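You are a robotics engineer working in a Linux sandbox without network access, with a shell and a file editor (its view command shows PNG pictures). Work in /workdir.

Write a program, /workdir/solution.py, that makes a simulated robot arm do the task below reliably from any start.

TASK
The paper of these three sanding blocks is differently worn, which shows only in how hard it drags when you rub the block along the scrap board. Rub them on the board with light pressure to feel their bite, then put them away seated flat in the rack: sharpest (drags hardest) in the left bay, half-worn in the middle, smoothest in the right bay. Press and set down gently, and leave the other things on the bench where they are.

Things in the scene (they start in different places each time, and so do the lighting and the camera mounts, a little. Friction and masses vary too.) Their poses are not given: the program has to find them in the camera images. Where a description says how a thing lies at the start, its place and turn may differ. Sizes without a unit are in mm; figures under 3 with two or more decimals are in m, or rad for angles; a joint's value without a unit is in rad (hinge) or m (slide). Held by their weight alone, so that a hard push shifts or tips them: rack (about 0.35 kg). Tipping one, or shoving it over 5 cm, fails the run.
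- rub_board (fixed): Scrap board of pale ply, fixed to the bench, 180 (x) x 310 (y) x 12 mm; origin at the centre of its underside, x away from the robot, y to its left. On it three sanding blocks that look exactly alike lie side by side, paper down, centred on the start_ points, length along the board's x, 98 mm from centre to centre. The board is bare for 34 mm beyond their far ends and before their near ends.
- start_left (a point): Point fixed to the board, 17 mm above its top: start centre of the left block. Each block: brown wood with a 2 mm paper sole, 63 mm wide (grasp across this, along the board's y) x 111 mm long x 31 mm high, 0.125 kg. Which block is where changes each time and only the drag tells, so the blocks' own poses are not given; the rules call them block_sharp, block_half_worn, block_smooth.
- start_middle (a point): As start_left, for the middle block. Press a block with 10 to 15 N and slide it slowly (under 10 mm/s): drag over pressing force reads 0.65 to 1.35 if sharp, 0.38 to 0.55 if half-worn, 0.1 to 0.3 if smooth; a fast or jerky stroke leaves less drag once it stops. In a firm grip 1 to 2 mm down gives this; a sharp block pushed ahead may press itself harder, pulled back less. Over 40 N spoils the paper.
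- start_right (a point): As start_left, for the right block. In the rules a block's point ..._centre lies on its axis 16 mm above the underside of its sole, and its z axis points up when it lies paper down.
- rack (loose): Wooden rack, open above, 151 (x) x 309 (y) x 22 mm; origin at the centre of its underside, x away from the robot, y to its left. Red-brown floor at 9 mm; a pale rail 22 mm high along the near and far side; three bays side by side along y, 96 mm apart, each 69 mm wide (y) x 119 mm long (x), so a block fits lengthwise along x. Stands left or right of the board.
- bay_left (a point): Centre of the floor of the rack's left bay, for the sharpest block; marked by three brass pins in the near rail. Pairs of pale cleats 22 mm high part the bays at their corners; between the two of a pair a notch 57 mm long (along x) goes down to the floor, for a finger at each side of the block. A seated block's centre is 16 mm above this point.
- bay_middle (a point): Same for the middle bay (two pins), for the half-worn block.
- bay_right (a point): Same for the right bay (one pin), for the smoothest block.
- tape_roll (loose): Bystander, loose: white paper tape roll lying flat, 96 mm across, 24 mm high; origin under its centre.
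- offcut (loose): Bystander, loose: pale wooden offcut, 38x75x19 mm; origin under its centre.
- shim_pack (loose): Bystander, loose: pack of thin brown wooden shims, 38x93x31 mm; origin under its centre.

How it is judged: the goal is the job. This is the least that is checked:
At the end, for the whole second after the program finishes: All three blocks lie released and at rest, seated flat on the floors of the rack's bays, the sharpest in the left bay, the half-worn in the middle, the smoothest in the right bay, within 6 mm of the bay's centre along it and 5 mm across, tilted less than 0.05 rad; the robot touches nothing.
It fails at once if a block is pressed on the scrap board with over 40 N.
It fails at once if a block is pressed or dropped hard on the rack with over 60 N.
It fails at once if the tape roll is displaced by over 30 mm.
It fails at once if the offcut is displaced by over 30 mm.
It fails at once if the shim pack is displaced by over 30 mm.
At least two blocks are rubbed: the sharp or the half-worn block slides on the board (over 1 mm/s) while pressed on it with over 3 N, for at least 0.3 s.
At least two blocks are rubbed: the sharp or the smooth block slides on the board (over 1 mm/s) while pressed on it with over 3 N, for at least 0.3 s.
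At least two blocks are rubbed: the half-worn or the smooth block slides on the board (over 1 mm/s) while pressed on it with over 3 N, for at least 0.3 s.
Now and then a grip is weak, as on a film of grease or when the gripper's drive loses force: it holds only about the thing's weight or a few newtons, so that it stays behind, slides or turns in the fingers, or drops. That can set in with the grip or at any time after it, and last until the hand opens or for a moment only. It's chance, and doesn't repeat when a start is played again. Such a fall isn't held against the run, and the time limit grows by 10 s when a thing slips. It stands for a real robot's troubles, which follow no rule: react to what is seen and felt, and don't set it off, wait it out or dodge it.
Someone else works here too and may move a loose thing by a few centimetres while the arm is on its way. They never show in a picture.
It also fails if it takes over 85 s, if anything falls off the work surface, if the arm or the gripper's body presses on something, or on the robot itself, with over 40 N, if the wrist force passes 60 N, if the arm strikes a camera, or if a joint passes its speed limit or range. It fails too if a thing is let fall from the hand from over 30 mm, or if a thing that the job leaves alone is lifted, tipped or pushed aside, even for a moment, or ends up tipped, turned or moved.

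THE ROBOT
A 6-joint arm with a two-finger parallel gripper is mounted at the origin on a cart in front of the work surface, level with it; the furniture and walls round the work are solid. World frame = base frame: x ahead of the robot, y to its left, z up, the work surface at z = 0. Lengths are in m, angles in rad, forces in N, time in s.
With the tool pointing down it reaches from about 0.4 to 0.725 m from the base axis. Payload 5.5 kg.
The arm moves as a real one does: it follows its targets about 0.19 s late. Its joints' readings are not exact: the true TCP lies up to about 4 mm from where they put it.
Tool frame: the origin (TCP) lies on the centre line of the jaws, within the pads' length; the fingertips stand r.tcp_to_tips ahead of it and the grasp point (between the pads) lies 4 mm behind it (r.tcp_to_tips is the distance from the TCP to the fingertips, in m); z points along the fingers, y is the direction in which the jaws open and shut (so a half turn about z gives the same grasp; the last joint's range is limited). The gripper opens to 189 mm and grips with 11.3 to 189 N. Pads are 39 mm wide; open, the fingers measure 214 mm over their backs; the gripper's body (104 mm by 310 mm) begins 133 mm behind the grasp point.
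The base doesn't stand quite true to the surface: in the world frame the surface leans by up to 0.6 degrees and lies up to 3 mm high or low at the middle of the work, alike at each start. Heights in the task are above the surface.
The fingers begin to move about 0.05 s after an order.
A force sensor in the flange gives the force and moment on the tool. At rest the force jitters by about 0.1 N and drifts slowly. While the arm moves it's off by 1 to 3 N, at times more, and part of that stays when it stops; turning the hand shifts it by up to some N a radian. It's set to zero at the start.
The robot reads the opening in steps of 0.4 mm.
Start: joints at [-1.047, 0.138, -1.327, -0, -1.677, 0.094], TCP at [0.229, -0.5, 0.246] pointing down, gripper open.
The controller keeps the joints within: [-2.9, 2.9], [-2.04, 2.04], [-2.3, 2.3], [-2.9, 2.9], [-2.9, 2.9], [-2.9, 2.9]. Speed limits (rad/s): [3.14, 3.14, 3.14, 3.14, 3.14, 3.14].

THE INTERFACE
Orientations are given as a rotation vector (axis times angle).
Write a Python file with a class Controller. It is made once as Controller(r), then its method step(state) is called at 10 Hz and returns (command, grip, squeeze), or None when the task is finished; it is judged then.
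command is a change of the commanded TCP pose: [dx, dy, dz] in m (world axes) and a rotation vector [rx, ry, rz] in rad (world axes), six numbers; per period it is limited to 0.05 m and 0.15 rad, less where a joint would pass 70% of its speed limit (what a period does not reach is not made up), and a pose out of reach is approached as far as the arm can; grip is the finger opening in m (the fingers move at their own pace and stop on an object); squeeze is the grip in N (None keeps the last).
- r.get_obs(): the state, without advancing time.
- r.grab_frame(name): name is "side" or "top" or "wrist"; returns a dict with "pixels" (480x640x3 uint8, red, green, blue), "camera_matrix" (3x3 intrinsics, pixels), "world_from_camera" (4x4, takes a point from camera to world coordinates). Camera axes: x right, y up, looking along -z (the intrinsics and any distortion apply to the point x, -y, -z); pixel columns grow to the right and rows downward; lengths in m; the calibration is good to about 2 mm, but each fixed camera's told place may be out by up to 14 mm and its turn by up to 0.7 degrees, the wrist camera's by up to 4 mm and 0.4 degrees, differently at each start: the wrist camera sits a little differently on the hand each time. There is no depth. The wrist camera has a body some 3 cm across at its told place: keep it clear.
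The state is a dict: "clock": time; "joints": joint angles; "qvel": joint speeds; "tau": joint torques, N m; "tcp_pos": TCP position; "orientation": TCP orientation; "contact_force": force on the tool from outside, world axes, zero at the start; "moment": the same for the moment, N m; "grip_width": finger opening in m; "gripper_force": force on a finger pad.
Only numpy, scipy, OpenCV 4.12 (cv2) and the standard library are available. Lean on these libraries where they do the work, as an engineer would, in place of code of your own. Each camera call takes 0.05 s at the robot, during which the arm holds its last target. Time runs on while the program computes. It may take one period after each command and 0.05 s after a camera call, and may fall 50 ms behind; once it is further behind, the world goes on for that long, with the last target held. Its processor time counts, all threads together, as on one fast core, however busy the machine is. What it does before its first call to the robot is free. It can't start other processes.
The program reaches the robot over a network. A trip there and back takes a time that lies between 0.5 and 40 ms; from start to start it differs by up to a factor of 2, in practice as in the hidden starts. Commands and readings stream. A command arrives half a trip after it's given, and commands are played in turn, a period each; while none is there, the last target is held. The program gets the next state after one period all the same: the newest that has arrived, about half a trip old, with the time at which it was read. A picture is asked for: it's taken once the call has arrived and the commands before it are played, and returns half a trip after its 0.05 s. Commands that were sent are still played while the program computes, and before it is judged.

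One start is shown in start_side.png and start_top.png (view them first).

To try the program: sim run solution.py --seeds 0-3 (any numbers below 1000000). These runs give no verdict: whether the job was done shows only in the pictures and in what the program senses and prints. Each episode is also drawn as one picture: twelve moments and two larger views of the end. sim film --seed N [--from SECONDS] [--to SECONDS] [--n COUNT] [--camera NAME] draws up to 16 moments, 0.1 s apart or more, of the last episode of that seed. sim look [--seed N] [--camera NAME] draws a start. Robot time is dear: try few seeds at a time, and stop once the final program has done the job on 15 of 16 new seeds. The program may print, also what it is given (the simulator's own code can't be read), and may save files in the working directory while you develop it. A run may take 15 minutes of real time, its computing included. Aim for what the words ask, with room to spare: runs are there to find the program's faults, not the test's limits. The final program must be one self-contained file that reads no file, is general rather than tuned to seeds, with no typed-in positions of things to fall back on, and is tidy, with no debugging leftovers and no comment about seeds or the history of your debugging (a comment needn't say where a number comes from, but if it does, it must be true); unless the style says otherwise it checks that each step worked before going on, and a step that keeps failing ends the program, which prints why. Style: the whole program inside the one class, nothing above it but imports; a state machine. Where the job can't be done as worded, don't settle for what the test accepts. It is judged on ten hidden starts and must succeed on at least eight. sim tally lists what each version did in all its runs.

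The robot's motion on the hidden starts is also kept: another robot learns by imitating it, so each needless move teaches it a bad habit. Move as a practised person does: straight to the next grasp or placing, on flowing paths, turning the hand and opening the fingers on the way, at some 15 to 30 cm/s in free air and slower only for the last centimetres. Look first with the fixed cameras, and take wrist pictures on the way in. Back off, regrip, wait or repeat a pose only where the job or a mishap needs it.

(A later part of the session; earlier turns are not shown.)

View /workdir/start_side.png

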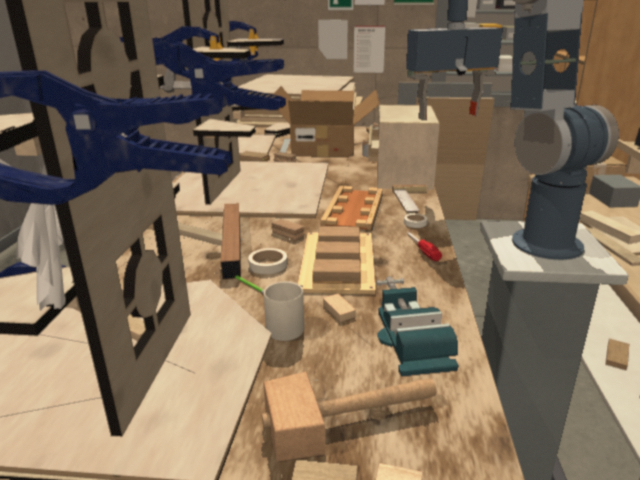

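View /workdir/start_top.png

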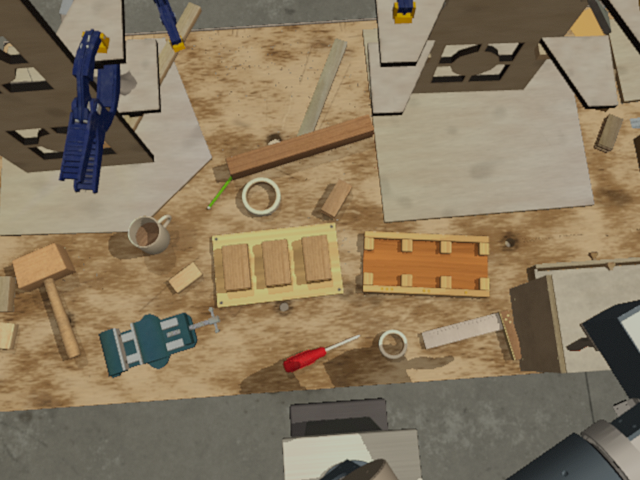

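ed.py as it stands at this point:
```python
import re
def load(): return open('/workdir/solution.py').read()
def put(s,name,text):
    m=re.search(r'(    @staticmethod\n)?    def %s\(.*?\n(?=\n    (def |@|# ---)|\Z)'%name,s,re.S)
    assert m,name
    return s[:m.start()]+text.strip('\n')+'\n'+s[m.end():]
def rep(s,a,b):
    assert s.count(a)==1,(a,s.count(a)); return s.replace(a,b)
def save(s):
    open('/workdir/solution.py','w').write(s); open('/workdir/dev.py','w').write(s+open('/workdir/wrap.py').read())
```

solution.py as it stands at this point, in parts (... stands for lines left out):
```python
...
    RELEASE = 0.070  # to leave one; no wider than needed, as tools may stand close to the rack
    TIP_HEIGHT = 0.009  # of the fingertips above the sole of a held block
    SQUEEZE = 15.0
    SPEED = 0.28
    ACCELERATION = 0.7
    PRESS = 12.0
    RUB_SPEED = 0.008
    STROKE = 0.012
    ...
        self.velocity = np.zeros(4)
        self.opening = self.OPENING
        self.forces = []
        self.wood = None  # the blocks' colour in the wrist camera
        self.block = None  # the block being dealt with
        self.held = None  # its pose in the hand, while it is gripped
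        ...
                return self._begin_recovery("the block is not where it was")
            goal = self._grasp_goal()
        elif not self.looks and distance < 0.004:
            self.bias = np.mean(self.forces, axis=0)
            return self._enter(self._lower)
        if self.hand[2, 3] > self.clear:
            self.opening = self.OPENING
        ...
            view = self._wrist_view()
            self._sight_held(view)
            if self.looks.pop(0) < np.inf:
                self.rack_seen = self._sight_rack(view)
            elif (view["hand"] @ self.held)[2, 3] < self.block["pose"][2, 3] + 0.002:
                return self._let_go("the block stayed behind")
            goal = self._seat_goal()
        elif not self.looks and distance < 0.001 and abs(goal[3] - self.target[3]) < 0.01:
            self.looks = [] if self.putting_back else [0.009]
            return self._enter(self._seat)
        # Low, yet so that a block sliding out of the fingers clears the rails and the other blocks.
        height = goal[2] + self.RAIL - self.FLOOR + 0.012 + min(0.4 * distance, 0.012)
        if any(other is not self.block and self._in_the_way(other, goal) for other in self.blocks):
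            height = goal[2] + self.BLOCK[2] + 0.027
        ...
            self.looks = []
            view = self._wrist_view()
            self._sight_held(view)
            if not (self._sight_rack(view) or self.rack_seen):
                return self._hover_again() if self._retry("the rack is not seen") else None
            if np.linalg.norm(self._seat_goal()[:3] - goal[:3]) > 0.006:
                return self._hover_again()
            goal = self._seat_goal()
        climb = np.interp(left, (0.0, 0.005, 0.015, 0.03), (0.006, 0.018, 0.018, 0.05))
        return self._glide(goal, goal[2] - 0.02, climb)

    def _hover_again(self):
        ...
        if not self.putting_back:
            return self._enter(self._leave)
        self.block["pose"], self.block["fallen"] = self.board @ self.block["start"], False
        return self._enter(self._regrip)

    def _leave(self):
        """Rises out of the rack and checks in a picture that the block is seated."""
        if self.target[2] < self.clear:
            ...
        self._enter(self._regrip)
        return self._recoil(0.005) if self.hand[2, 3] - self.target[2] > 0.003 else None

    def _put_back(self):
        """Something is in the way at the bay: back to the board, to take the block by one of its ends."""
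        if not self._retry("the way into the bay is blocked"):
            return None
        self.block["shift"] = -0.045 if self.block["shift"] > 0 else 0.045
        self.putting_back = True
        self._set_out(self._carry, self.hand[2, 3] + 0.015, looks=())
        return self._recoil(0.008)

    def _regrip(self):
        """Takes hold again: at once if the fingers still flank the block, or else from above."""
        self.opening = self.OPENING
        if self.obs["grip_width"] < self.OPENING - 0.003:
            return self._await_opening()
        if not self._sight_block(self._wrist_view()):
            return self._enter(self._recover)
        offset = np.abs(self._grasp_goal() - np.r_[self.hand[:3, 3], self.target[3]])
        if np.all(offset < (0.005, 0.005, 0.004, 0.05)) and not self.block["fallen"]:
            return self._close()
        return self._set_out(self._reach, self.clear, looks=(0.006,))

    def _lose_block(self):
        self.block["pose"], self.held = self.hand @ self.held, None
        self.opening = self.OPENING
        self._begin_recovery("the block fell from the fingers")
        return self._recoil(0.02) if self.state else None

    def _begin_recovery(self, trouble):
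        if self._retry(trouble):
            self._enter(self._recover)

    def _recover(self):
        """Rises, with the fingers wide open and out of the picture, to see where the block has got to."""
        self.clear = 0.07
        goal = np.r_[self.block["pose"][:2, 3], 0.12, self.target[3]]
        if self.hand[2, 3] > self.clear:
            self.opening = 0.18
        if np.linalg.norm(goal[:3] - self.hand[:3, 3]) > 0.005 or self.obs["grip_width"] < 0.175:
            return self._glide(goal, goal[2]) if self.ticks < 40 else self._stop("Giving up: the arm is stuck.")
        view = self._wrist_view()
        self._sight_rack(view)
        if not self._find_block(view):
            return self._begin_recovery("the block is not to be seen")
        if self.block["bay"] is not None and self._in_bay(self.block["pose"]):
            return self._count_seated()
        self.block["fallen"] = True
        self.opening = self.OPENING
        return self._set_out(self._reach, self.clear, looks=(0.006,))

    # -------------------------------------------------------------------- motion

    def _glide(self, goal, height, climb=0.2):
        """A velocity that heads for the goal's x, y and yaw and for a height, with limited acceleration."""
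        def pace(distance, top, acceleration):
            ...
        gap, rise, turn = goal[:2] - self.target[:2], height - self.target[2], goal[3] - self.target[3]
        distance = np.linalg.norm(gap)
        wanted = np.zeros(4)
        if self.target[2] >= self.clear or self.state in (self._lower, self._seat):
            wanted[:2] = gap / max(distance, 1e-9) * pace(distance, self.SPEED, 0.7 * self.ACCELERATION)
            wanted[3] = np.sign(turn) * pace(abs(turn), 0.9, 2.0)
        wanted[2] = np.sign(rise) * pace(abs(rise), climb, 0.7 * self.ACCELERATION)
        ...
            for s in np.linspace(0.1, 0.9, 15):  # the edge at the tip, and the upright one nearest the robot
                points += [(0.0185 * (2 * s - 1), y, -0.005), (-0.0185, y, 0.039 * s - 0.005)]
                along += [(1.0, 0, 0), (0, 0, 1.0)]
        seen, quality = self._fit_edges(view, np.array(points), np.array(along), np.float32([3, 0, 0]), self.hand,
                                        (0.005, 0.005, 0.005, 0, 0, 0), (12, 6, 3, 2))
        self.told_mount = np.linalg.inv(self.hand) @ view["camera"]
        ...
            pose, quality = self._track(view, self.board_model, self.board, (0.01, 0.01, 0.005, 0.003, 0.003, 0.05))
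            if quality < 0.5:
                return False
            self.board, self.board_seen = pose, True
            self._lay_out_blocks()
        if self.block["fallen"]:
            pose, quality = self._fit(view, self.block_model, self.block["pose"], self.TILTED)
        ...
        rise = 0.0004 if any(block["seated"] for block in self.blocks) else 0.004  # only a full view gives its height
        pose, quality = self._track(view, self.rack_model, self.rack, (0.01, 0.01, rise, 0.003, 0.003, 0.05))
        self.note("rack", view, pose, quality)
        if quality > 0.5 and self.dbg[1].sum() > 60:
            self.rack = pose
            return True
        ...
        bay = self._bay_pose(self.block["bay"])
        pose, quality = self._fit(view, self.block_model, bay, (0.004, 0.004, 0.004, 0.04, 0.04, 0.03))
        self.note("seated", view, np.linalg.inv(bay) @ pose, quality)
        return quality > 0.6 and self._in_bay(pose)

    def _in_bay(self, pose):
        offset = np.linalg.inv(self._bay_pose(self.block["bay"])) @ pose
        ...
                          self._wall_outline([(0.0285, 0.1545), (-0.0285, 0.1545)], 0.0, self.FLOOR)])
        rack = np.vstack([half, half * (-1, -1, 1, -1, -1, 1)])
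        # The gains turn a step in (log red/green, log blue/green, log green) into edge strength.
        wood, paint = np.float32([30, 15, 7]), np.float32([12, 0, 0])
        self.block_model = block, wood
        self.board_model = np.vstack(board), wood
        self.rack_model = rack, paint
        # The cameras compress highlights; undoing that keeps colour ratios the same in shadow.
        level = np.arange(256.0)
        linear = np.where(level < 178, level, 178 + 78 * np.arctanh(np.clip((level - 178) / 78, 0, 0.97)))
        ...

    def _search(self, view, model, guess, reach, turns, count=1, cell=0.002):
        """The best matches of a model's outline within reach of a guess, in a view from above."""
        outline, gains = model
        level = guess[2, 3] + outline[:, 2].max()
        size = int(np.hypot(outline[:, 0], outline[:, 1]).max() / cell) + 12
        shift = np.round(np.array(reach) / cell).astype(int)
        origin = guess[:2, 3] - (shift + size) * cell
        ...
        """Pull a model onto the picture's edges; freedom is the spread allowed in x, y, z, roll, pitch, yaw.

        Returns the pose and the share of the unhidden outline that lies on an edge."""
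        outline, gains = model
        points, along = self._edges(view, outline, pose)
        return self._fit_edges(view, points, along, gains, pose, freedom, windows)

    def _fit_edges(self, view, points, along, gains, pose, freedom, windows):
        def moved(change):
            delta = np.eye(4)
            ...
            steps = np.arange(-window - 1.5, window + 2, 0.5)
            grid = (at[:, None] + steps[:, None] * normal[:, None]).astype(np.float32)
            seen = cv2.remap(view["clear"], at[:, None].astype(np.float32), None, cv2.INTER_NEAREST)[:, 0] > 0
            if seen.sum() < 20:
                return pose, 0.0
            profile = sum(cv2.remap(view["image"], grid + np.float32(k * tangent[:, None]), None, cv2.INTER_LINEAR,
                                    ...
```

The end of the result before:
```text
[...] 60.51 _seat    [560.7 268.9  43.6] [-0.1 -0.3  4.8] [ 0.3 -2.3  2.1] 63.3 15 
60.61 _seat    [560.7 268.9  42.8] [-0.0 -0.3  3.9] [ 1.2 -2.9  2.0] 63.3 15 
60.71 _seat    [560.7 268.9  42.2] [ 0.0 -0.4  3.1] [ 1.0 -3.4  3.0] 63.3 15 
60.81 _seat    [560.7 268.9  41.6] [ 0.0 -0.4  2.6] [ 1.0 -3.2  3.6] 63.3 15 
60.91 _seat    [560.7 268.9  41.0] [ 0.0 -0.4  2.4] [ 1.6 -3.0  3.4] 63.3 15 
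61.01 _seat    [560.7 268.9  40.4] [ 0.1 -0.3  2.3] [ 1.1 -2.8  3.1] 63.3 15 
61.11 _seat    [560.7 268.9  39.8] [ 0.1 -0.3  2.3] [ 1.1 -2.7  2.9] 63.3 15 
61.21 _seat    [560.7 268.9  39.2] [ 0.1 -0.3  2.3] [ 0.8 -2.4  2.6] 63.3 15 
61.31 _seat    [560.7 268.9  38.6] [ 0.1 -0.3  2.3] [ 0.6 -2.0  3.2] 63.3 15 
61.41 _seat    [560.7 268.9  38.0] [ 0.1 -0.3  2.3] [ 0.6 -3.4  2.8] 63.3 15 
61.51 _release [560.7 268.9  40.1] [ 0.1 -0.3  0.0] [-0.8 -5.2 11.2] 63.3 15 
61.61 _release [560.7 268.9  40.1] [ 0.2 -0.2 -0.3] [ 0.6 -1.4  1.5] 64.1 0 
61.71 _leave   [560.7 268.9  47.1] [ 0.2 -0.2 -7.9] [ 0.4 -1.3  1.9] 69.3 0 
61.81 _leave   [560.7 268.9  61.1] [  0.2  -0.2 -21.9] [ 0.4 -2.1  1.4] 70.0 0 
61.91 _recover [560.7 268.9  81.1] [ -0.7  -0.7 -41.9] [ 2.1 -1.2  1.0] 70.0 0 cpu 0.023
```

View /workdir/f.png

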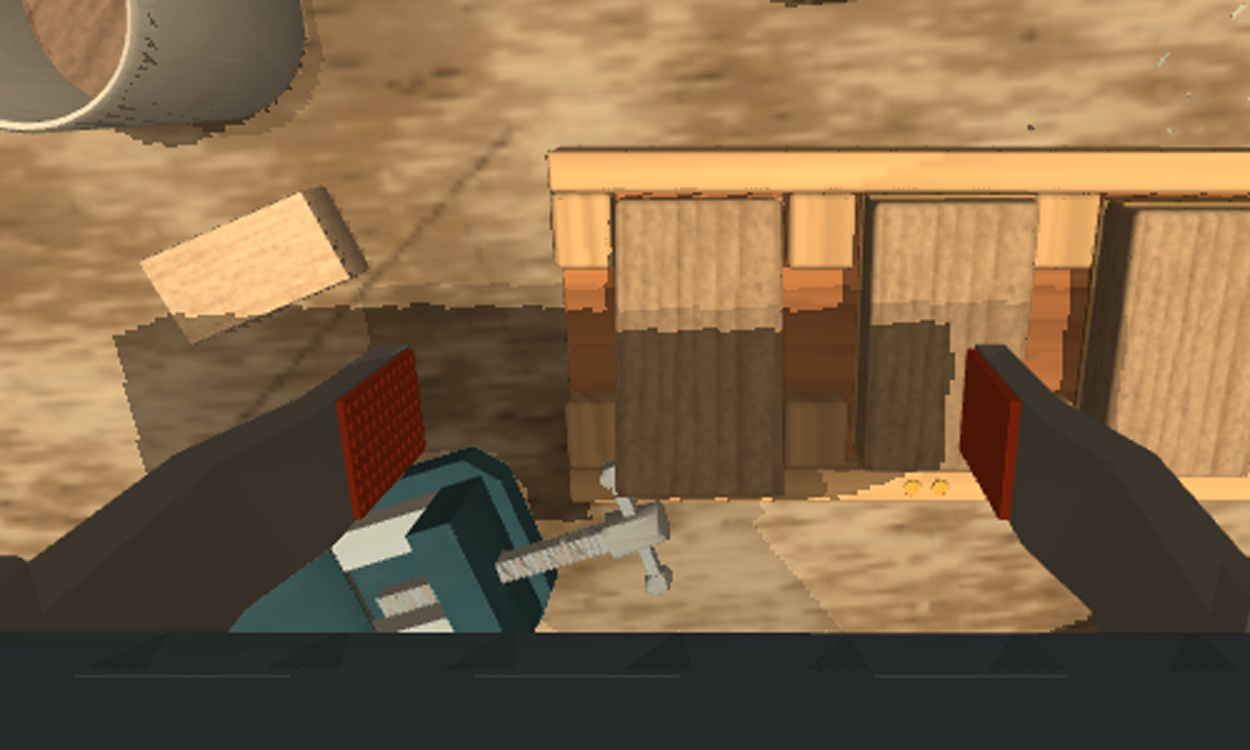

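```bash
cd /workdir; python3 - <<'E'
from ed import *
s=load()
s=put(s,'_put_back','''
    def _put_back(self):
        """Something is in the way at the bay, so the block goes back on the board for now.

        A rack that has been shifted is then nudged back; otherwise the block is taken by one end."""
        if not self._retry("the way into the bay is blocked"):
            return None
        offset = self._pose(y=(1 - self.block["bay"]) * self.BAY_PITCH)
        self.nudge = (self.rack_home @ offset - self.rack @ offset)[:2, 3]
        if np.linalg.norm(self.nudge) < 0.012:
            self.nudge = None
            self.block["shift"] = -0.045 if self.block["shift"] > 0 else 0.045
        self.putting_back = True
        self._set_out(self._carry, self.hand[2, 3] + 0.015, looks=())
        return self._recoil(0.008)

    def _begin_nudge(self):
        """Plans the points and speeds that dip the fingers into the empty bay and slide the rack along."""
        bay, distance = self._bay_pose(self.block["bay"]), np.linalg.norm(self.nudge)
        end = 0.032 * np.sign(self.nudge @ bay[:2, 0])
        spot = np.r_[self._apply(bay, np.array([end, 0, 0.005 + self.r.tcp_to_tips])), self._yaw(bay)]
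        push = np.r_[self.nudge / distance * (min(distance, 0.025) + 0.008), 0, 0]  # with the fingers' play
        up = np.array([0, 0, 1, 0])
        self.route = [(spot + 0.055 * up, self.SPEED), (spot + 0.012 * up, 0.06), (spot, 0.01),
                      (spot + push, 0.03), (spot + 0.9 * push + 0.055 * up, 0.15)]
        self.nudge = None
        self._enter(self._nudge_rack)

    def _nudge_rack(self):
        """Follows the route, cutting a leg short if it meets resistance, then looks where the rack is."""
        goal, speed = self.route[0]
        if self.hand[2, 3] > self.clear:
            self.opening, self.clear = 0.03, 0.0
        if len(self.route) == 5:
            self.bias = np.mean(self.forces, axis=0)
        elif len(self.route) > 1 and (self._force()[2] > 8 or np.linalg.norm(self._force()) > 18):
            self.route = [(np.r_[self.hand[:2, 3], self.route[-1][0][2:]], 0.15)]
            return self._recoil(0.008)
        if np.linalg.norm(goal[:3] - self.hand[:3, 3]) > (0.003 if len(self.route) < 5 else 0.005):
            return self._glide(goal, goal[2], speed, min(speed, self.CLIMB))
        self.route.pop(0)
        if not self.route:
            self._sight_rack(self._wrist_view())
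            self._set_out(self._reach, 0.0)
        return None
''')
s=rep(s,"        return self._enter(self._regrip)\n\n    def _leave","        return self._enter(self._regrip) if self.nudge is None else self._begin_nudge()\n\n    def _leave")
s=rep(s,"def _glide(self, goal, height, climb=0.2):","def _glide(self, goal, height, speed=SPEED, climb=CLIMB):")
s=rep(s,"pace(distance, self.SPEED, 0.7","pace(distance, speed, 0.7")
s=rep(s,"    SPEED = 0.28\n","    SPEED = 0.28\n    CLIMB = 0.2\n")
s=rep(s,"goal[2] - 0.02, climb)","goal[2] - 0.02, climb=climb)")
s=rep(s," or self.state in (self._lower, self._seat):",":")
s=rep(s,'''            self.bias = np.mean(self.forces, axis=0)
            return self._enter(self._lower)''','''            self.bias, self.clear = np.mean(self.forces, axis=0), 0.0
            return self._enter(self._lower)''')
s=rep(s,"            self.looks = [] if self.putting_back else [0.009]\n","            self.looks, self.clear = [] if self.putting_back else [0.009], 0.0\n")
s=rep(s,"0.012 + min(0.4 * distance, 0.012)","0.012 + min(0.8 * distance, 0.015)")
s=rep(s,'''            self.board, self.board_seen = pose, True
''','''            self.rack[:2, 3] += pose[:2, 3] - self.board[:2, 3]  # the top camera's error is alike for both
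            self.board, self.board_seen, self.rack_home = pose, True, self.rack
''')
s=rep(s,"        self.wood = None","        self.nudge = None  # how far the rack is to be slid back, if it must\n        self.wood = None")
# models carry the number of points that must be in view
s=rep(s,'''        self.block_model = block, wood
        self.board_model = np.vstack(board), wood
        self.rack_model = rack, paint
''','''        # A model: its outline, the gains, and how many points must be in view for a fit to count.
        self.block_model = block, wood, 20
        self.block_ends = [(block[block[:, 3] * side > 0.5], wood, 6) for side in (-1, 1)]
        self.board_model = np.vstack(board), wood, 80
        self.rack_model = rack, floor, 60
''')
s=rep(s,"wood, paint =","wood, floor =")
s=rep(s,"        outline, gains = model\n        level","        outline, gains, _ = model\n        level")
s=rep(s,'''        outline, gains = model
        points, along = self._edges(view, outline, pose)
        return self._fit_edges(view, points, along, gains, pose, freedom, windows)''','''        outline, gains, least = model
        return self._fit_edges(view, *self._edges(view, outline, pose), gains, least, pose, freedom, windows)''')
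s=rep(s,"along, gains, pose, freedom, windows):","along, gains, least, pose, freedom, windows):")
s=rep(s,"seen.sum() < 20","seen.sum() < least")
s=rep(s,"np.float32([3, 0, 0]), self.hand,","np.float32([3, 0, 0]), 40, self.hand,")
s=rep(s,"quality > 0.5 and self.dbg[1].sum() > 60","quality > 0.5")
s=rep(s,"        return quality > 0.6 and self._in_bay(pose)\n",'''        ends = [self._fit(view, end, pose, np.zeros(6), (3,))[1] for end in self.block_ends]
        print("ends", np.round(ends, 2))
        return quality > 0.6 and min(ends) > 0.3 and self._in_bay(pose)
''')
s=rep(s,'self._in_bay(self.block["pose"]):','self._sight_seated(view):')
s=rep(s,'''        if self.block["bay"] is not None and self._sight_seated(view):
            return self._count_seated()
''','')
s=rep(s,'''        self._sight_rack(view)
        if not self._find_block''','''        self._sight_rack(view)
        if self.block["bay"] is not None and self._sight_seated(view):
            return self._count_seated()
        if not self._find_block''')
s=rep(s,"quality > 0.6 and min(ends) > 0.3 and self._in_bay(pose)","quality > 0.6 and min(ends) > 0.3 and self._wood_share(view, pose) > 0.7 and self._in_bay(pose)")
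save(s)
E
sim run dev.py --seeds 27 | grep -v drawn;sim run dev.py --seeds 20 | grep -v drawn; cat solution.py
```

```text
seed 27: ran (56.34 s, 0.11 s of it while the program computed)
  peaks (forces smoothed over 0.04 s; joint_speed as a share of its limit): {'wrist_N': 18.69, 'joint_speed': 0.19}; upsets: ['rack was moved 32 mm at 2.8 s']
  printed:
    7.5 s: drag 0.32.
    touch -2.8
    ends [0.83 1.  ]
    11.8 s: the smooth block is in its bay.
    18.1 s: drag 0.45.
    touch -2.3
    ends [0.83 1.  ]
    23.2 s: the half-worn block is in its bay.
    30.2 s: drag 0.69.
    33.6 s: the way into the bay is blocked; trying again.
    touch 3.0
    touch -1.0
    ends [1. 1.]
    54.5 s: the sharp block is in its bay.
    All three blocks are in their bays.
    log 98216
1 run
seed 20: ran (72.33 s, 0.12 s of it while the program computed)
  peaks (forces smoothed over 0.04 s; joint_speed as a share of its limit): {'wrist_N': 21.37, 'joint_speed': 0.2}; upsets: ['rack was moved 26 mm at 2.7 s']
  printed:
    7.3 s: drag 0.76.
    10.1 s: the way into the bay is blocked; trying again.
    touch -1.1
    25.6 s: the way into the bay is blocked; trying again.
    touch -1.3
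    touch 0.5
    ends [1. 1.]
    43.6 s: the sharp block is in its bay.
    50.4 s: the grip gave way; trying again.
    54.6 s: drag 0.50.
    touch 0.2
    ends [1. 1.]
    59.1 s: the half-worn block is in its bay.
    66.1 s: drag 0.32.
    touch -0.2
    ends [1. 1.]
    70.5 s: the smooth block is in its bay.
    All three blocks are in their bays.
    log 13074
1 run
from itertools import permutations

import cv2
import numpy as np
from scipy.optimize import linprog
from scipy.spatial.transform import Rotation


class Controller:
    """Rubs three sanding blocks on the scrap board and racks them by how hard they drag.

    A state machine: survey, then for each block reach, lower, grip, press, rub, carry, seat,
    release and leave. A block that gets away is looked for (recover) and fetched again.
    Poses are 4x4 matrices with z up; a block's origin is the centre of its sole.
    """

    PERIOD = 0.1

    # The things, in m.
    BLOCK = np.array([0.111, 0.063, 0.031])
    BOARD = np.array([0.180, 0.310, 0.012])
    BLOCK_PITCH = 0.098
    BAY_PITCH = 0.096
    FLOOR = 0.009
    RAIL = 0.022
    ROUNDING = 0.0015  # a rounded top edge shows this much lower
    GRADES = ("sharp", "half-worn", "smooth")  # in the order of the bays, from the left
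    DRAG_BANDS = ((0.6, np.inf), (0.36, 0.68), (0.0, 0.44))  # overlapping, to allow for sensor error
    BLOCK_WEIGHT = 1.23

    # Handling, in m, s and N.
    OPENING = 0.081  # to take a block; the fingers fit between it and its neighbours
    RELEASE = 0.070  # to leave one; no wider than needed, as tools may stand close to the rack
    TIP_HEIGHT = 0.009  # of the fingertips above the sole of a held block
    SQUEEZE = 15.0
    SPEED = 0.28
    CLIMB = 0.2
    ACCELERATION = 0.7
    PRESS = 12.0
    RUB_SPEED = 0.008
    STROKE = 0.012
    TOUCH = 4.0
    TRIES = 5

    # Spread allowed in a fit: x, y, z, roll, pitch, yaw.
    TILTED = (0.008, 0.008, 0.003, 0.04, 0.04, 0.1)

    def __init__(self, r):
        cv2.setNumThreads(1)
        self._build_models()
        self.r = r
        self.grasp_height = self.TIP_HEIGHT + r.tcp_to_tips
        self.obs = r.get_obs()
        self.hand = self._hand_pose(self.obs)
        self.target = np.r_[self.hand[:3, 3], self._yaw(self.hand)]  # commanded x, y, z, yaw
        self.velocity = np.zeros(4)
        self.opening = self.OPENING
        self.forces = []
        self.nudge = None  # how far the rack is to be slid back, if it must
        self.wood = None  # the blocks' colour in the wrist camera
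        self.block = None  # the block being dealt with
        self.held = None  # its pose in the hand, while it is gripped
        self._enter(self._survey)

    def step(self, state):
        self.obs, self.hand = state, self._hand_pose(state)
        self.forces = self.forces[-3:] + [np.array(state["contact_force"])]
        while self.state is not None:
            velocity = self.state()  # None: the state has handed over to another
            if velocity is not None:
                self.ticks += 1
                self.velocity = np.array(velocity, float)
                move = self.velocity * self.PERIOD
                self.target += move
                return [*move[:3], 0.0, 0.0, move[3]], self.opening, self.SQUEEZE
        return None

    def _enter(self, state):
        self.state, self.ticks = state, 0

    def _stop(self, reason):
        print(reason)
        self.state = None

    def _retry(self, trouble):
        """Counts a mishap with the present block; ends the program if it keeps coming back."""
        count = self.block["mishaps"][trouble] = self.block["mishaps"].get(trouble, 0) + 1
        if count >= self.TRIES:
            self._stop(f"Giving up: {trouble}, {count} times.")
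            return False
        print(f"{self.obs['clock']:.1f} s: {trouble}; trying again.")
        return True

    # -------------------------------------------------------------------- states

    def _survey(self):
        """Finds board and rack in the top camera and checks the wrist camera against the pads."""
        if not self._calibrate_wrist():
            return self._retake("the finger pads are not seen in the wrist camera")
        view, poses = self._view(self.r.grab_frame("top")), []
        for name, model in (("board", self.board_model), ("rack", self.rack_model)):
            turns = np.radians(np.arange(-35, 36, 5))
            pose = self._search(view, model, self._pose(x=0.56), (0.17, 0.38), turns, cell=0.0035)[0]
            pose, quality = self._fit(view, model, pose, (0.01, 0.01, 0, 0, 0, 0.05), (4, 3, 2))
            if quality < 0.5:
                return self._retake(f"the {name} is not seen in the top camera")
            poses.append(pose)
        self.board, self.rack = poses
        self.board_seen = False
        # Nearest to the rack first, so that no block is carried over one still on the board.
        side = np.sign(self.rack[1, 3] - self.board[1, 3])
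        self.blocks = [{"start": self._pose(y=k * side * self.BLOCK_PITCH, z=self.BOARD[2]), "drag": None,
                        "bay": None, "seated": False, "fallen": False, "shift": 0.0, "mishaps": {}} for k in (1, 0, -1)]
        self._lay_out_blocks()
        self.block = self.blocks[0]
        self.start = self.target.copy()
        self._set_out(self._reach, clear=0.0)

    def _retake(self, trouble):
        return np.zeros(4) if self.ticks + 1 < self.TRIES else self._stop(f"Giving up: {trouble}.")

    def _set_out(self, state, clear, looks=(0.13, 0.006)):
        """Begins a trip. The hand moves sideways once it is above the height clear, and takes
        a wrist picture at each of the distances from its goal in looks."""
        self.clear, self.looks = clear, list(looks)
        self._enter(state)

    def _reach(self):
        """Brings the open hand over the block, refining its pose from wrist pictures on the way."""
        goal = self._grasp_goal()
        distance = np.linalg.norm(goal[:2] - self.target[:2])
        turned = abs(goal[3] - self._yaw(self.hand)) < 0.15
        if self.looks and distance < self.looks[0] and self.target[2] >= self.clear and (turned or self.looks[1:]):
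            if self._sight_block(self._wrist_view()) or len(self.looks) > 1:
                self.looks.pop(0)
            else:
                return self._begin_recovery("the block is not where it was")
            goal = self._grasp_goal()
        elif not self.looks and distance < 0.004:
            self.bias, self.clear = np.mean(self.forces, axis=0), 0.0
            return self._enter(self._lower)
        if self.hand[2, 3] > self.clear:
            self.opening = self.OPENING
        hover = goal[2] + 0.042
        height = hover + min(0.45 * distance, 0.02 if self.board_seen else 0.2)
        if not self.board_seen:  # tall things stand round the start: stay high until away from it
            away = np.linalg.norm(self.target[:2] - self.start[:2])
            height = max(height, self.start[2] + 0.035 - 1.2 * max(away - 0.16, 0.0))
            if self.ticks < 2:
                goal[[0, 1, 3]] = self.start[[0, 1, 3]]
        return self._glide(goal, height)

    def _lower(self):
        """Lowers the fingers on both sides of the block; slowly at the end where it fell among other things."""
        goal = self._grasp_goal()
        if self._force()[2] > 8:
            self.block["fallen"] = True
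            return self._let_go("a finger landed on something")
        if np.linalg.norm(self.hand[:3, 3] - goal[:3]) < 0.003:
            return self._close()
        creep = self.block["fallen"] and self.target[2] - goal[2] < 0.012
        return self._glide(goal, goal[2], climb=0.01 if creep else 0.04 if self.block["fallen"] else 0.09)

    def _close(self):
        self.opening = self.BLOCK[1] - 0.008
        self._enter(self._grip)

    def _grip(self):
        """Closes the fingers, and checks that they hold something as wide as a block."""
        if self.ticks == 1:
            self.bias = np.mean(self.forces[-3:], axis=0)
        spare = self.obs["grip_width"] - self.BLOCK[1]
        if self.ticks >= 4 and -0.0015 < spare < (0.009 if self.block["fallen"] else 0.002) and not self._drive_weak():
            self.grip_level = self.hand[2, 3]
            held = np.linalg.inv(self.hand) @ self.block["pose"]
            self._note_held(held)
            if self.block["bay"] is None:
                return self._enter(self._press)
            if spare > 0.002:  # pinched by its edges: it is laid flat on the board first
                self.held = held
            return self._lift(putting_back=spare > 0.002)
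        if self._hand_empty() or self.ticks > 7:
            return self._let_go("the fingers did not get a firm hold")
        return np.zeros(4)

    def _press(self):
        """Builds up a light pressure on the board."""
        if self._grip_gives() or self.ticks > 60:
            return self._let_go("the grip gave way")
        if self._force()[2] > 0.6 * self.PRESS:
            self.readings = {-1: [], 1: []}
            return self._enter(self._rub)
        return [0, 0, self._hold_pressure(), 0]

    def _rub(self):
        """One slow stroke along the board and one back, so that the sensor's offset cancels out.

        The strokes swing the arm about its base. Strokes away from it would reverse shoulder and
        elbow, which break loose at different moments and jab the block into the board."""
        if self._grip_gives():
            return self._let_go("the grip gave way")
        steps = round(self.STROKE / (self.RUB_SPEED * self.PERIOD))
        force, radius = self._force(), np.linalg.norm(self.target[:2])
        axis = np.array([-self.target[1], self.target[0], 0]) / radius
        stroke, phase = divmod(self.ticks - 3, steps)  # the arm follows about three periods late
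        if stroke >= 0 and phase >= 6 and force[2] > 0.5 * self.PRESS:
            way = 2 * stroke - 1
            self.readings[way].append(-way * (force @ axis) / (force[2] + self.BLOCK_WEIGHT))
        if self.ticks >= 2 * steps + 1:
            return self._grade()
        turn = (-1 if self.ticks < steps else 1) * self.RUB_SPEED * self.PERIOD / radius
        move = self._apply(self._pose(yaw=turn), self.target[:3]) - self.target[:3]
        return [*move[:2] / self.PERIOD, self._hold_pressure(), turn / self.PERIOD]

    def _grade(self):
        """Works out which bays the drags felt so far leave for each block."""
        if min(map(len, self.readings.values())) < 3:
            return self._let_go("the pressure did not hold during the stroke")
        self.block["drag"] = np.mean([np.median(values) for values in self.readings.values()])
        print(f"{self.obs['clock']:.1f} s: drag {self.block['drag']:.2f}.")
        orders = [bays for bays in permutations(range(3)) if self._fits_drags(bays)]
        if not orders:
            return self._let_go("the drag fits no free bay")
        for block, bays in zip(self.blocks, zip(*orders)):
            if block["drag"] is not None and len(set(bays)) == 1:
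                block["bay"] = bays[0]
        if self.block["bay"] is not None:
            return self._lift()
        self._open_hand(self.RELEASE)  # between two grades: it waits until another block has been felt
        return self._enter(self._move_on)

    def _fits_drags(self, bays):
        felt = sorted((bay, block["drag"]) for bay, block in zip(bays, self.blocks) if block["drag"] is not None)
        return (all(block["bay"] in (None, bay) for bay, block in zip(bays, self.blocks))
                and all(self.DRAG_BANDS[bay][0] < drag < self.DRAG_BANDS[bay][1] for bay, drag in felt)
                and all(left[1] > right[1] for left, right in zip(felt, felt[1:])))

    def _move_on(self):
        """Sets out for the next block that can be rubbed or racked."""
        if self.obs["grip_width"] < self.BLOCK[1] + 0.003:
            return self._await_opening()
        waiting = [block for block in self.blocks
                   if not block["seated"] and (block["drag"] is None or block["bay"] is not None)]
        if not waiting:
            return self._enter(self._finish)
        self.block = waiting[0]
        return self._set_out(self._reach, self.clear)

    def _await_opening(self):
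        return np.zeros(4) if self.ticks < 15 else self._stop("Giving up: the fingers do not open.")

    def _open_hand(self, opening):
        """Opens the fingers round a block that rests on something, and notes where it is left."""
        if self.held is not None:
            self.block["pose"] = self.hand @ self.held
        self.opening, self.held = opening, None
        self.clear = self.block["pose"][2, 3] + self.BLOCK[2] + self.r.tcp_to_tips + 0.008

    def _lift(self, putting_back=False):
        self.rack_seen, self.putting_back = False, putting_back
        self._set_out(self._carry, self.target[2] + 0.022, looks=() if putting_back else (np.inf, 0.08))

    def _carry(self):
        """Takes the block over its bay, watching both the rack and the block in the fingers."""
        if self._hand_empty():
            return self._lose_block()
        goal = self._seat_goal()
        distance = np.linalg.norm(goal[:2] - self.target[:2])
        if self.looks and distance < self.looks[0] and self.hand[2, 3] > self.grip_level + 0.006:
            view = self._wrist_view()
            self._sight_held(view)
            if self.looks.pop(0) < np.inf:
                self.rack_seen = self._sight_rack(view)
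            elif (view["hand"] @ self.held)[2, 3] < self.block["pose"][2, 3] + 0.002:
                return self._let_go("the block stayed behind")
            goal = self._seat_goal()
        elif not self.looks and distance < 0.001 and abs(goal[3] - self.target[3]) < 0.01:
            self.looks, self.clear = [] if self.putting_back else [0.009], 0.0
            return self._enter(self._seat)
< truncated lines 323-658 >
...s, (0.08, 0.14), np.radians(np.arange(-90, 90, 7.5)), 8)
        found = []
        for match in [match for match in matches if self._wood_share(view, match) > 0.5][:3]:
            for aside in (0.0, -0.005, 0.005, -0.01, 0.01):  # a few millimetres decide what it leans on
                start = self._rest_pose(match @ self._pose(y=aside))
                pose, quality = self._fit(view, self.block_model, start, self.TILTED, (6, 4, 3, 2))
                found.append((quality * self._wood_share(view, pose), pose))
        score, pose = max(found, key=lambda item: item[0], default=(0.0, None))
        if pose is not None:
            self._fit(view, self.block_model, pose, (0, 0, 0, 0, 0, 0), (2,))
            self.note("found", view, pose, score)
        if score > 0.5:
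            self.block["pose"] = pose
        return score > 0.5

    def _top_colours(self, view, pose):
        """The colour ratios at points spread over the unhidden part of a block's top."""
        points = self._corners(np.linspace(-0.048, 0.048, 12), np.linspace(-0.025, 0.025, 7), self.BLOCK[2:])
        at = self._project(view, self._apply(pose, points))[None].astype(np.float32)
        colours = cv2.remap(view["image"], at, None, cv2.INTER_LINEAR)[0, :, :2]
        return colours[cv2.remap(view["clear"], at, None, cv2.INTER_NEAREST)[0] > 0]

    def _wood_share(self, view, pose):
        """How much of a supposed block's top has the colour of the blocks."""
        colours = self._top_colours(view, pose)
        return np.sum(np.all(np.abs(colours - self.wood) < (0.1, 0.2), axis=1)) / max(len(colours), 40)

    def _sight_held(self, view):
        """Measures how the block sits in the fingers, where it may have slid or turned."""
        def fit(start, turn=0.06):
            return self._fit(view, self.block_model, view["hand"] @ start, (0.005, 0.001, 0.005, 0, turn, 0.005))

        pose, quality = fit(self.held, 0.01)
        if quality < 0.75:
            starts = [self._pose(z=-drop) @ self.held @ self._pitch(pitch)
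                      for drop in (0, 0.007, 0.014, 0.021) for pitch in (-0.3, -0.15, 0, 0.15, 0.3)]
            pose, quality = max(map(fit, starts), key=lambda result: result[1])
            fit(np.linalg.inv(view["hand"]) @ pose)
        self.note("held", view, np.linalg.inv(view["hand"]) @ pose, quality, self.held)
        if quality > 0.7:
            self._note_held(np.linalg.inv(view["hand"]) @ pose)

    def _note_held(self, pose):
        """The jaws centre and square the block; a pitch counts only when it is clearly there."""
        pitch = -np.arcsin(pose[2, 0])
        self.held = self._pose(x=pose[0, 3], z=pose[2, 3]) @ self._pitch(pitch if abs(pitch) > 0.08 else 0.0)

    def _sight_rack(self, view):
        if self.held is not None:
            view = self._hide(view, self._apply(view["hand"] @ self.held, self._block_corners()), 3)
        for block in self.blocks:
            if block["seated"]:
                view = self._hide(view, self._apply(self._block_pose(block), self._block_corners()), 2)
        rise = 0.0004 if any(block["seated"] for block in self.blocks) else 0.004  # only a full view gives its height
        pose, quality = self._track(view, self.rack_model, self.rack, (0.01, 0.01, rise, 0.003, 0.003, 0.05))
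        self.note("rack", view, pose, quality)
        if quality > 0.5:
            self.rack = pose
            return True
        return False

    def _sight_seated(self, view):
        bay = self._bay_pose(self.block["bay"])
        pose, quality = self._fit(view, self.block_model, bay, (0.004, 0.004, 0.004, 0.04, 0.04, 0.03))
        self.note("seated", view, np.linalg.inv(bay) @ pose, quality)
        ends = [self._fit(view, end, pose, np.zeros(6), (3,))[1] for end in self.block_ends]
        print("ends", np.round(ends, 2))
        return quality > 0.6 and min(ends) > 0.3 and self._wood_share(view, pose) > 0.7 and self._in_bay(pose)

    def _in_bay(self, pose):
        offset = np.linalg.inv(self._bay_pose(self.block["bay"])) @ pose
        return (np.all(np.abs(offset[:2, 3]) < (0.006, 0.005)) and offset[2, 3] < 0.004
                and offset[2, 2] > np.cos(0.07) and abs(offset[1, 0]) < 0.07)

    # ------------------------------------------------------------------ geometry

    @staticmethod
    def _hand_pose(obs):
        """The TCP's pose, turned over so that z is up like that of the things."""
        pose = np.eye(4)
        pose[:3, :3] = Rotation.from_rotvec(obs["orientation"]).as_matrix() * (1, -1, -1)
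        pose[:3, 3] = obs["tcp_pos"]
        return pose

    @staticmethod
    def _pose(x=0.0, y=0.0, z=0.0, yaw=0.0):
        c, s = np.cos(yaw), np.sin(yaw)
        return np.array([[c, -s, 0, x], [s, c, 0, y], [0, 0, 1, z], [0, 0, 0, 1.0]])

    @staticmethod
    def _pitch(angle):
        c, s = np.cos(angle), np.sin(angle)
        return np.array([[c, 0, s, 0], [0, 1, 0, 0], [-s, 0, c, 0], [0, 0, 0, 1.0]])

    @staticmethod
    def _yaw(pose):
        return np.arctan2(pose[1, 0], pose[0, 0])

    @staticmethod
    def _apply(pose, points):
        return points @ pose[:3, :3].T + pose[:3, 3]

    @staticmethod
    def _corners(xs, ys, zs):
        return np.array([(x, y, z) for x in xs for y in ys for z in zs])

    @staticmethod
    def _outline(path, z, shown, inset=0.0):
        """Samples along the level edges of upright faces that look to the right of a path.

        Each row: x, y, z, the face's normal (2), and when the edge shows: 1 while the camera
        sees the face, -1 while it does not, 0 always."""
        rows = []
        for a, b in zip(np.array(path), np.array(path)[1:]):
            length = np.linalg.norm(b - a)
            along = (b - a) / length
            normal = np.array([along[1], -along[0]])
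            for s in np.linspace(0.005, length - 0.005, max(2, int(length / 0.005))):
                rows.append([*(a + along * s - inset * normal), z, *normal, shown])
        return np.array(rows)

    def _box_outline(self, size):
        ring = np.array([(1, -1), (1, 1), (-1, 1), (-1, -1), (1, -1)]) * size[:2] / 2
        return np.vstack([self._outline(ring, 0.0, 1), self._outline(ring, size[2] - self.ROUNDING, 0)])

    def _wall_outline(self, path, foot, top):
        return np.vstack([self._outline(path, foot, 1, 0.0002), self._outline(path, top - self.ROUNDING, -1, 0.0003)])

    def _build_models(self):
        block = self._box_outline(self.BLOCK)
        board = [self._box_outline(self.BOARD)]
        board += [block + (0, k * self.BLOCK_PITCH, self.BOARD[2], 0, 0, 0) for k in (-1, 0, 1)]
        # The far half of the rack: the rim of its floor, winding round the cleats, and the outside.
        rim = [(0.0285, 0.1545)]
        for y in (self.BAY_PITCH, 0.0, -self.BAY_PITCH):
            rim += [(0.0285, y + 0.0345), (0.0595, y + 0.0345), (0.0595, y - 0.0345), (0.0285, y - 0.0345)]
        rim.append((0.0285, -0.1545))
        half = np.vstack([self._wall_outline(rim, self.FLOOR, self.RAIL),
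                          self._wall_outline([(0.0755, -0.1545), (0.0755, 0.1545)], 0.0, self.RAIL),
                          self._wall_outline([(0.0285, 0.1545), (-0.0285, 0.1545)], 0.0, self.FLOOR)])
        rack = np.vstack([half, half * (-1, -1, 1, -1, -1, 1)])
        # The gains turn a step in (log red/green, log blue/green, log green) into edge strength.
        wood, floor = np.float32([30, 15, 7]), np.float32([12, 0, 0])
        # A model: its outline, the gains, and how many points must be in view for a fit to count.
        self.block_model = block, wood, 20
        self.block_ends = [(block[block[:, 3] * side > 0.5], wood, 6) for side in (-1, 1)]
        self.board_model = np.vstack(board), wood, 80
        self.rack_model = rack, floor, 60
        # The cameras compress highlights; undoing that keeps colour ratios the same in shadow.
        level = np.arange(256.0)
        linear = np.where(level < 178, level, 178 + 78 * np.arctanh(np.clip((level - 178) / 78, 0, 0.97)))
        self.log_table = np.log(linear + 4).astype(np.float32)

    # -------------------------------------------------------------------- vision

    def _view(self, frame):
        logs = cv2.LUT(frame["pixels"], self.log_table)
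        image = cv2.transform(logs, np.float32([[1, -1, 0], [0, -1, 1], [0, 1, 0]]))
        camera = frame["world_from_camera"] @ np.diag([1.0, -1, -1, 1])
        return {"image": cv2.GaussianBlur(image, (0, 0), 0.7), "K": frame["camera_matrix"], "camera": camera,
                "clear": np.ones(image.shape[:2], np.uint8)}

    def _project(self, view, points):
        rays = self._apply(np.linalg.inv(view["camera"]), points) @ view["K"].T
        return rays[:, :2] / np.maximum(rays[:, 2:], 1e-3)

    def _hide(self, view, points, margin=4):
        """The view with the image of a convex body blanked out."""
        clear = view["clear"].copy()
        hull = cv2.convexHull(self._project(view, points).round().astype(np.int32))
        cv2.fillConvexPoly(clear, hull, 0)
        cv2.polylines(clear, [hull], True, 0, 2 * margin)
        return {**view, "clear": clear}

    def _edges(self, view, outline, pose):
        """Points and directions, in the thing's frame, of the edges that the camera can see."""
        eye = self._apply(np.linalg.inv(pose), view["camera"][:3, 3])
        facing = np.sum((eye[:2] - outline[:, :2]) * outline[:, 3:5], axis=1)
        shown = outline[facing * outline[:, 5] >= 0]
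        return shown[:, :3], np.c_[-shown[:, 4], shown[:, 3], np.zeros(len(shown))]

    def _search(self, view, model, guess, reach, turns, count=1, cell=0.002):
        """The best matches of a model's outline within reach of a guess, in a view from above."""
        outline, gains, _ = model
        level = guess[2, 3] + outline[:, 2].max()
        size = int(np.hypot(outline[:, 0], outline[:, 1]).max() / cell) + 12
        shift = np.round(np.array(reach) / cell).astype(int)
        origin = guess[:2, 3] - (shift + size) * cell
        plane = np.array([[cell, 0, origin[0]], [0, cell, origin[1]], [0, 0, level], [0, 0, 1]])
        warp = view["K"] @ np.linalg.inv(view["camera"])[:3] @ plane
        shape = tuple(2 * (shift + size) + 1)
        image = cv2.warpPerspective(view["image"], warp, shape, flags=cv2.INTER_LINEAR | cv2.WARP_INVERSE_MAP)
        clear = cv2.warpPerspective(view["clear"], warp, shape, flags=cv2.INTER_NEAREST | cv2.WARP_INVERSE_MAP)
        gx, gy = (cv2.Sobel(image, cv2.CV_32F, *d, scale=0.25) * gains for d in ((1, 0), (0, 1)))
        xx, xy, yy = (np.einsum("ijk,ijk->ij", a, b) for a, b in ((gx, gx), (gx, gy), (gy, gy)))
        weight = cv2.erode(clear, np.ones((3, 3), np.uint8)) / (xx + yy + 1)
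        field = cv2.GaussianBlur(cv2.merge([(xx - yy) * weight, 2 * xy * weight]), (0, 0), 0.8)
        eye, found = view["camera"][:3, 3], []
        for turn in turns:
            pose = self._pose(*guess[:3, 3], self._yaw(guess) + turn)
            points, along = self._edges(view, outline, pose)
            rays = self._apply(pose, points) - eye
            flat = eye[:2] + rays[:, :2] * (level - eye[2]) / rays[:, 2:]
            cols, rows = np.clip(np.round((flat - pose[:2, 3]) / cell).astype(int) + size, 0, 2 * size).T
            angle = 2 * (np.arctan2(along[:, 1], along[:, 0]) + self._yaw(pose))
            template = np.zeros((2 * size + 1, 2 * size + 1, 2), np.float32)
            template[rows, cols] = -np.c_[np.cos(angle), np.sin(angle)]
            scores = cv2.matchTemplate(field, template, cv2.TM_CCORR)
            for _ in range(count):
                _, score, _, spot = cv2.minMaxLoc(scores)
                cv2.circle(scores, spot, 10, 0, -1)
                found.append((score, self._pose(*(np.array(spot) - shift) * cell) @ pose))
        best = []
        for _, pose in sorted(found, key=lambda item: -item[0]):
            if len(best) < count and all(np.linalg.norm(pose[:2, 3] - other[:2, 3]) > 0.012 for other in best):
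                best.append(pose)
        return best

    def _fit(self, view, model, pose, freedom, windows=(5, 3, 2)):
        """Pull a model onto the picture's edges; freedom is the spread allowed in x, y, z, roll, pitch, yaw.

        Returns the pose and the share of the unhidden outline that lies on an edge."""
        outline, gains, least = model
        return self._fit_edges(view, *self._edges(view, outline, pose), gains, least, pose, freedom, windows)

    def _fit_edges(self, view, points, along, gains, least, pose, freedom, windows):
        def moved(change):
            delta = np.eye(4)
            delta[:3, :3], delta[:3, 3] = Rotation.from_rotvec(change[3:]).as_matrix(), change[:3]
            return pose @ delta

        def pixels(change, offset=0.0):
            return self._project(view, self._apply(moved(change), points + offset))

        change, stiffness = np.zeros(6), np.diag(1 / np.maximum(freedom, 1e-6) ** 2)
        for window in windows:
            at = pixels(change)
            tangent = pixels(change, 0.001 * along) - at
            tangent /= np.linalg.norm(tangent, axis=1, keepdims=True)
            normal = tangent[:, ::-1] * (1, -1)
            steps = np.arange(-window - 1.5, window + 2, 0.5)
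            grid = (at[:, None] + steps[:, None] * normal[:, None]).astype(np.float32)
            seen = cv2.remap(view["clear"], at[:, None].astype(np.float32), None, cv2.INTER_NEAREST)[:, 0] > 0
            if seen.sum() < least:
                return pose, 0.0
            profile = sum(cv2.remap(view["image"], grid + np.float32(k * tangent[:, None]), None, cv2.INTER_LINEAR,
                                    borderMode=cv2.BORDER_REPLICATE) for k in (-2, 0, 2)) / 3
            strength = np.linalg.norm((profile[:, 4:] - profile[:, :-4]) * gains, axis=2)
            left, middle, right, steps = strength[:, :-2], strength[:, 1:-1], strength[:, 2:], steps[3:-3]
            merit = ((middle >= left) & (middle > right)) * middle ** 2 / (middle ** 2 + 1)
            peak = np.arange(len(at)), np.argmax(merit * np.exp(-0.5 * (steps / window) ** 2), axis=1)
            bend = np.maximum(2 * middle - left - right, 1e-6)[peak]
            offset = steps[peak[1]] + np.clip(0.25 * (right - left)[peak] / bend, -0.25, 0.25)
            merit = merit[peak] * seen
            slope = np.stack([np.sum((pixels(change + 1e-4 * e) - at) * normal, axis=1) / 1e-4 for e in np.eye(6)], 1)
            update = np.zeros(6)
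            for scale in (window, window / 2, 0.8, 0.8):
                weight = merit / (1 + ((offset - slope @ update) / scale) ** 2)
                weighted = slope.T * weight / 4
                update = np.linalg.solve(weighted @ slope + stiffness, weighted @ offset - stiffness @ change)
            change += update
        self.dbg = pixels(change), seen, (np.abs(offset - slope @ update) < 1.2) & (merit > 0.25)
        return moved(change), float(np.mean(((np.abs(offset - slope @ update) < 1.2) & (merit > 0.25))[seen]))
```

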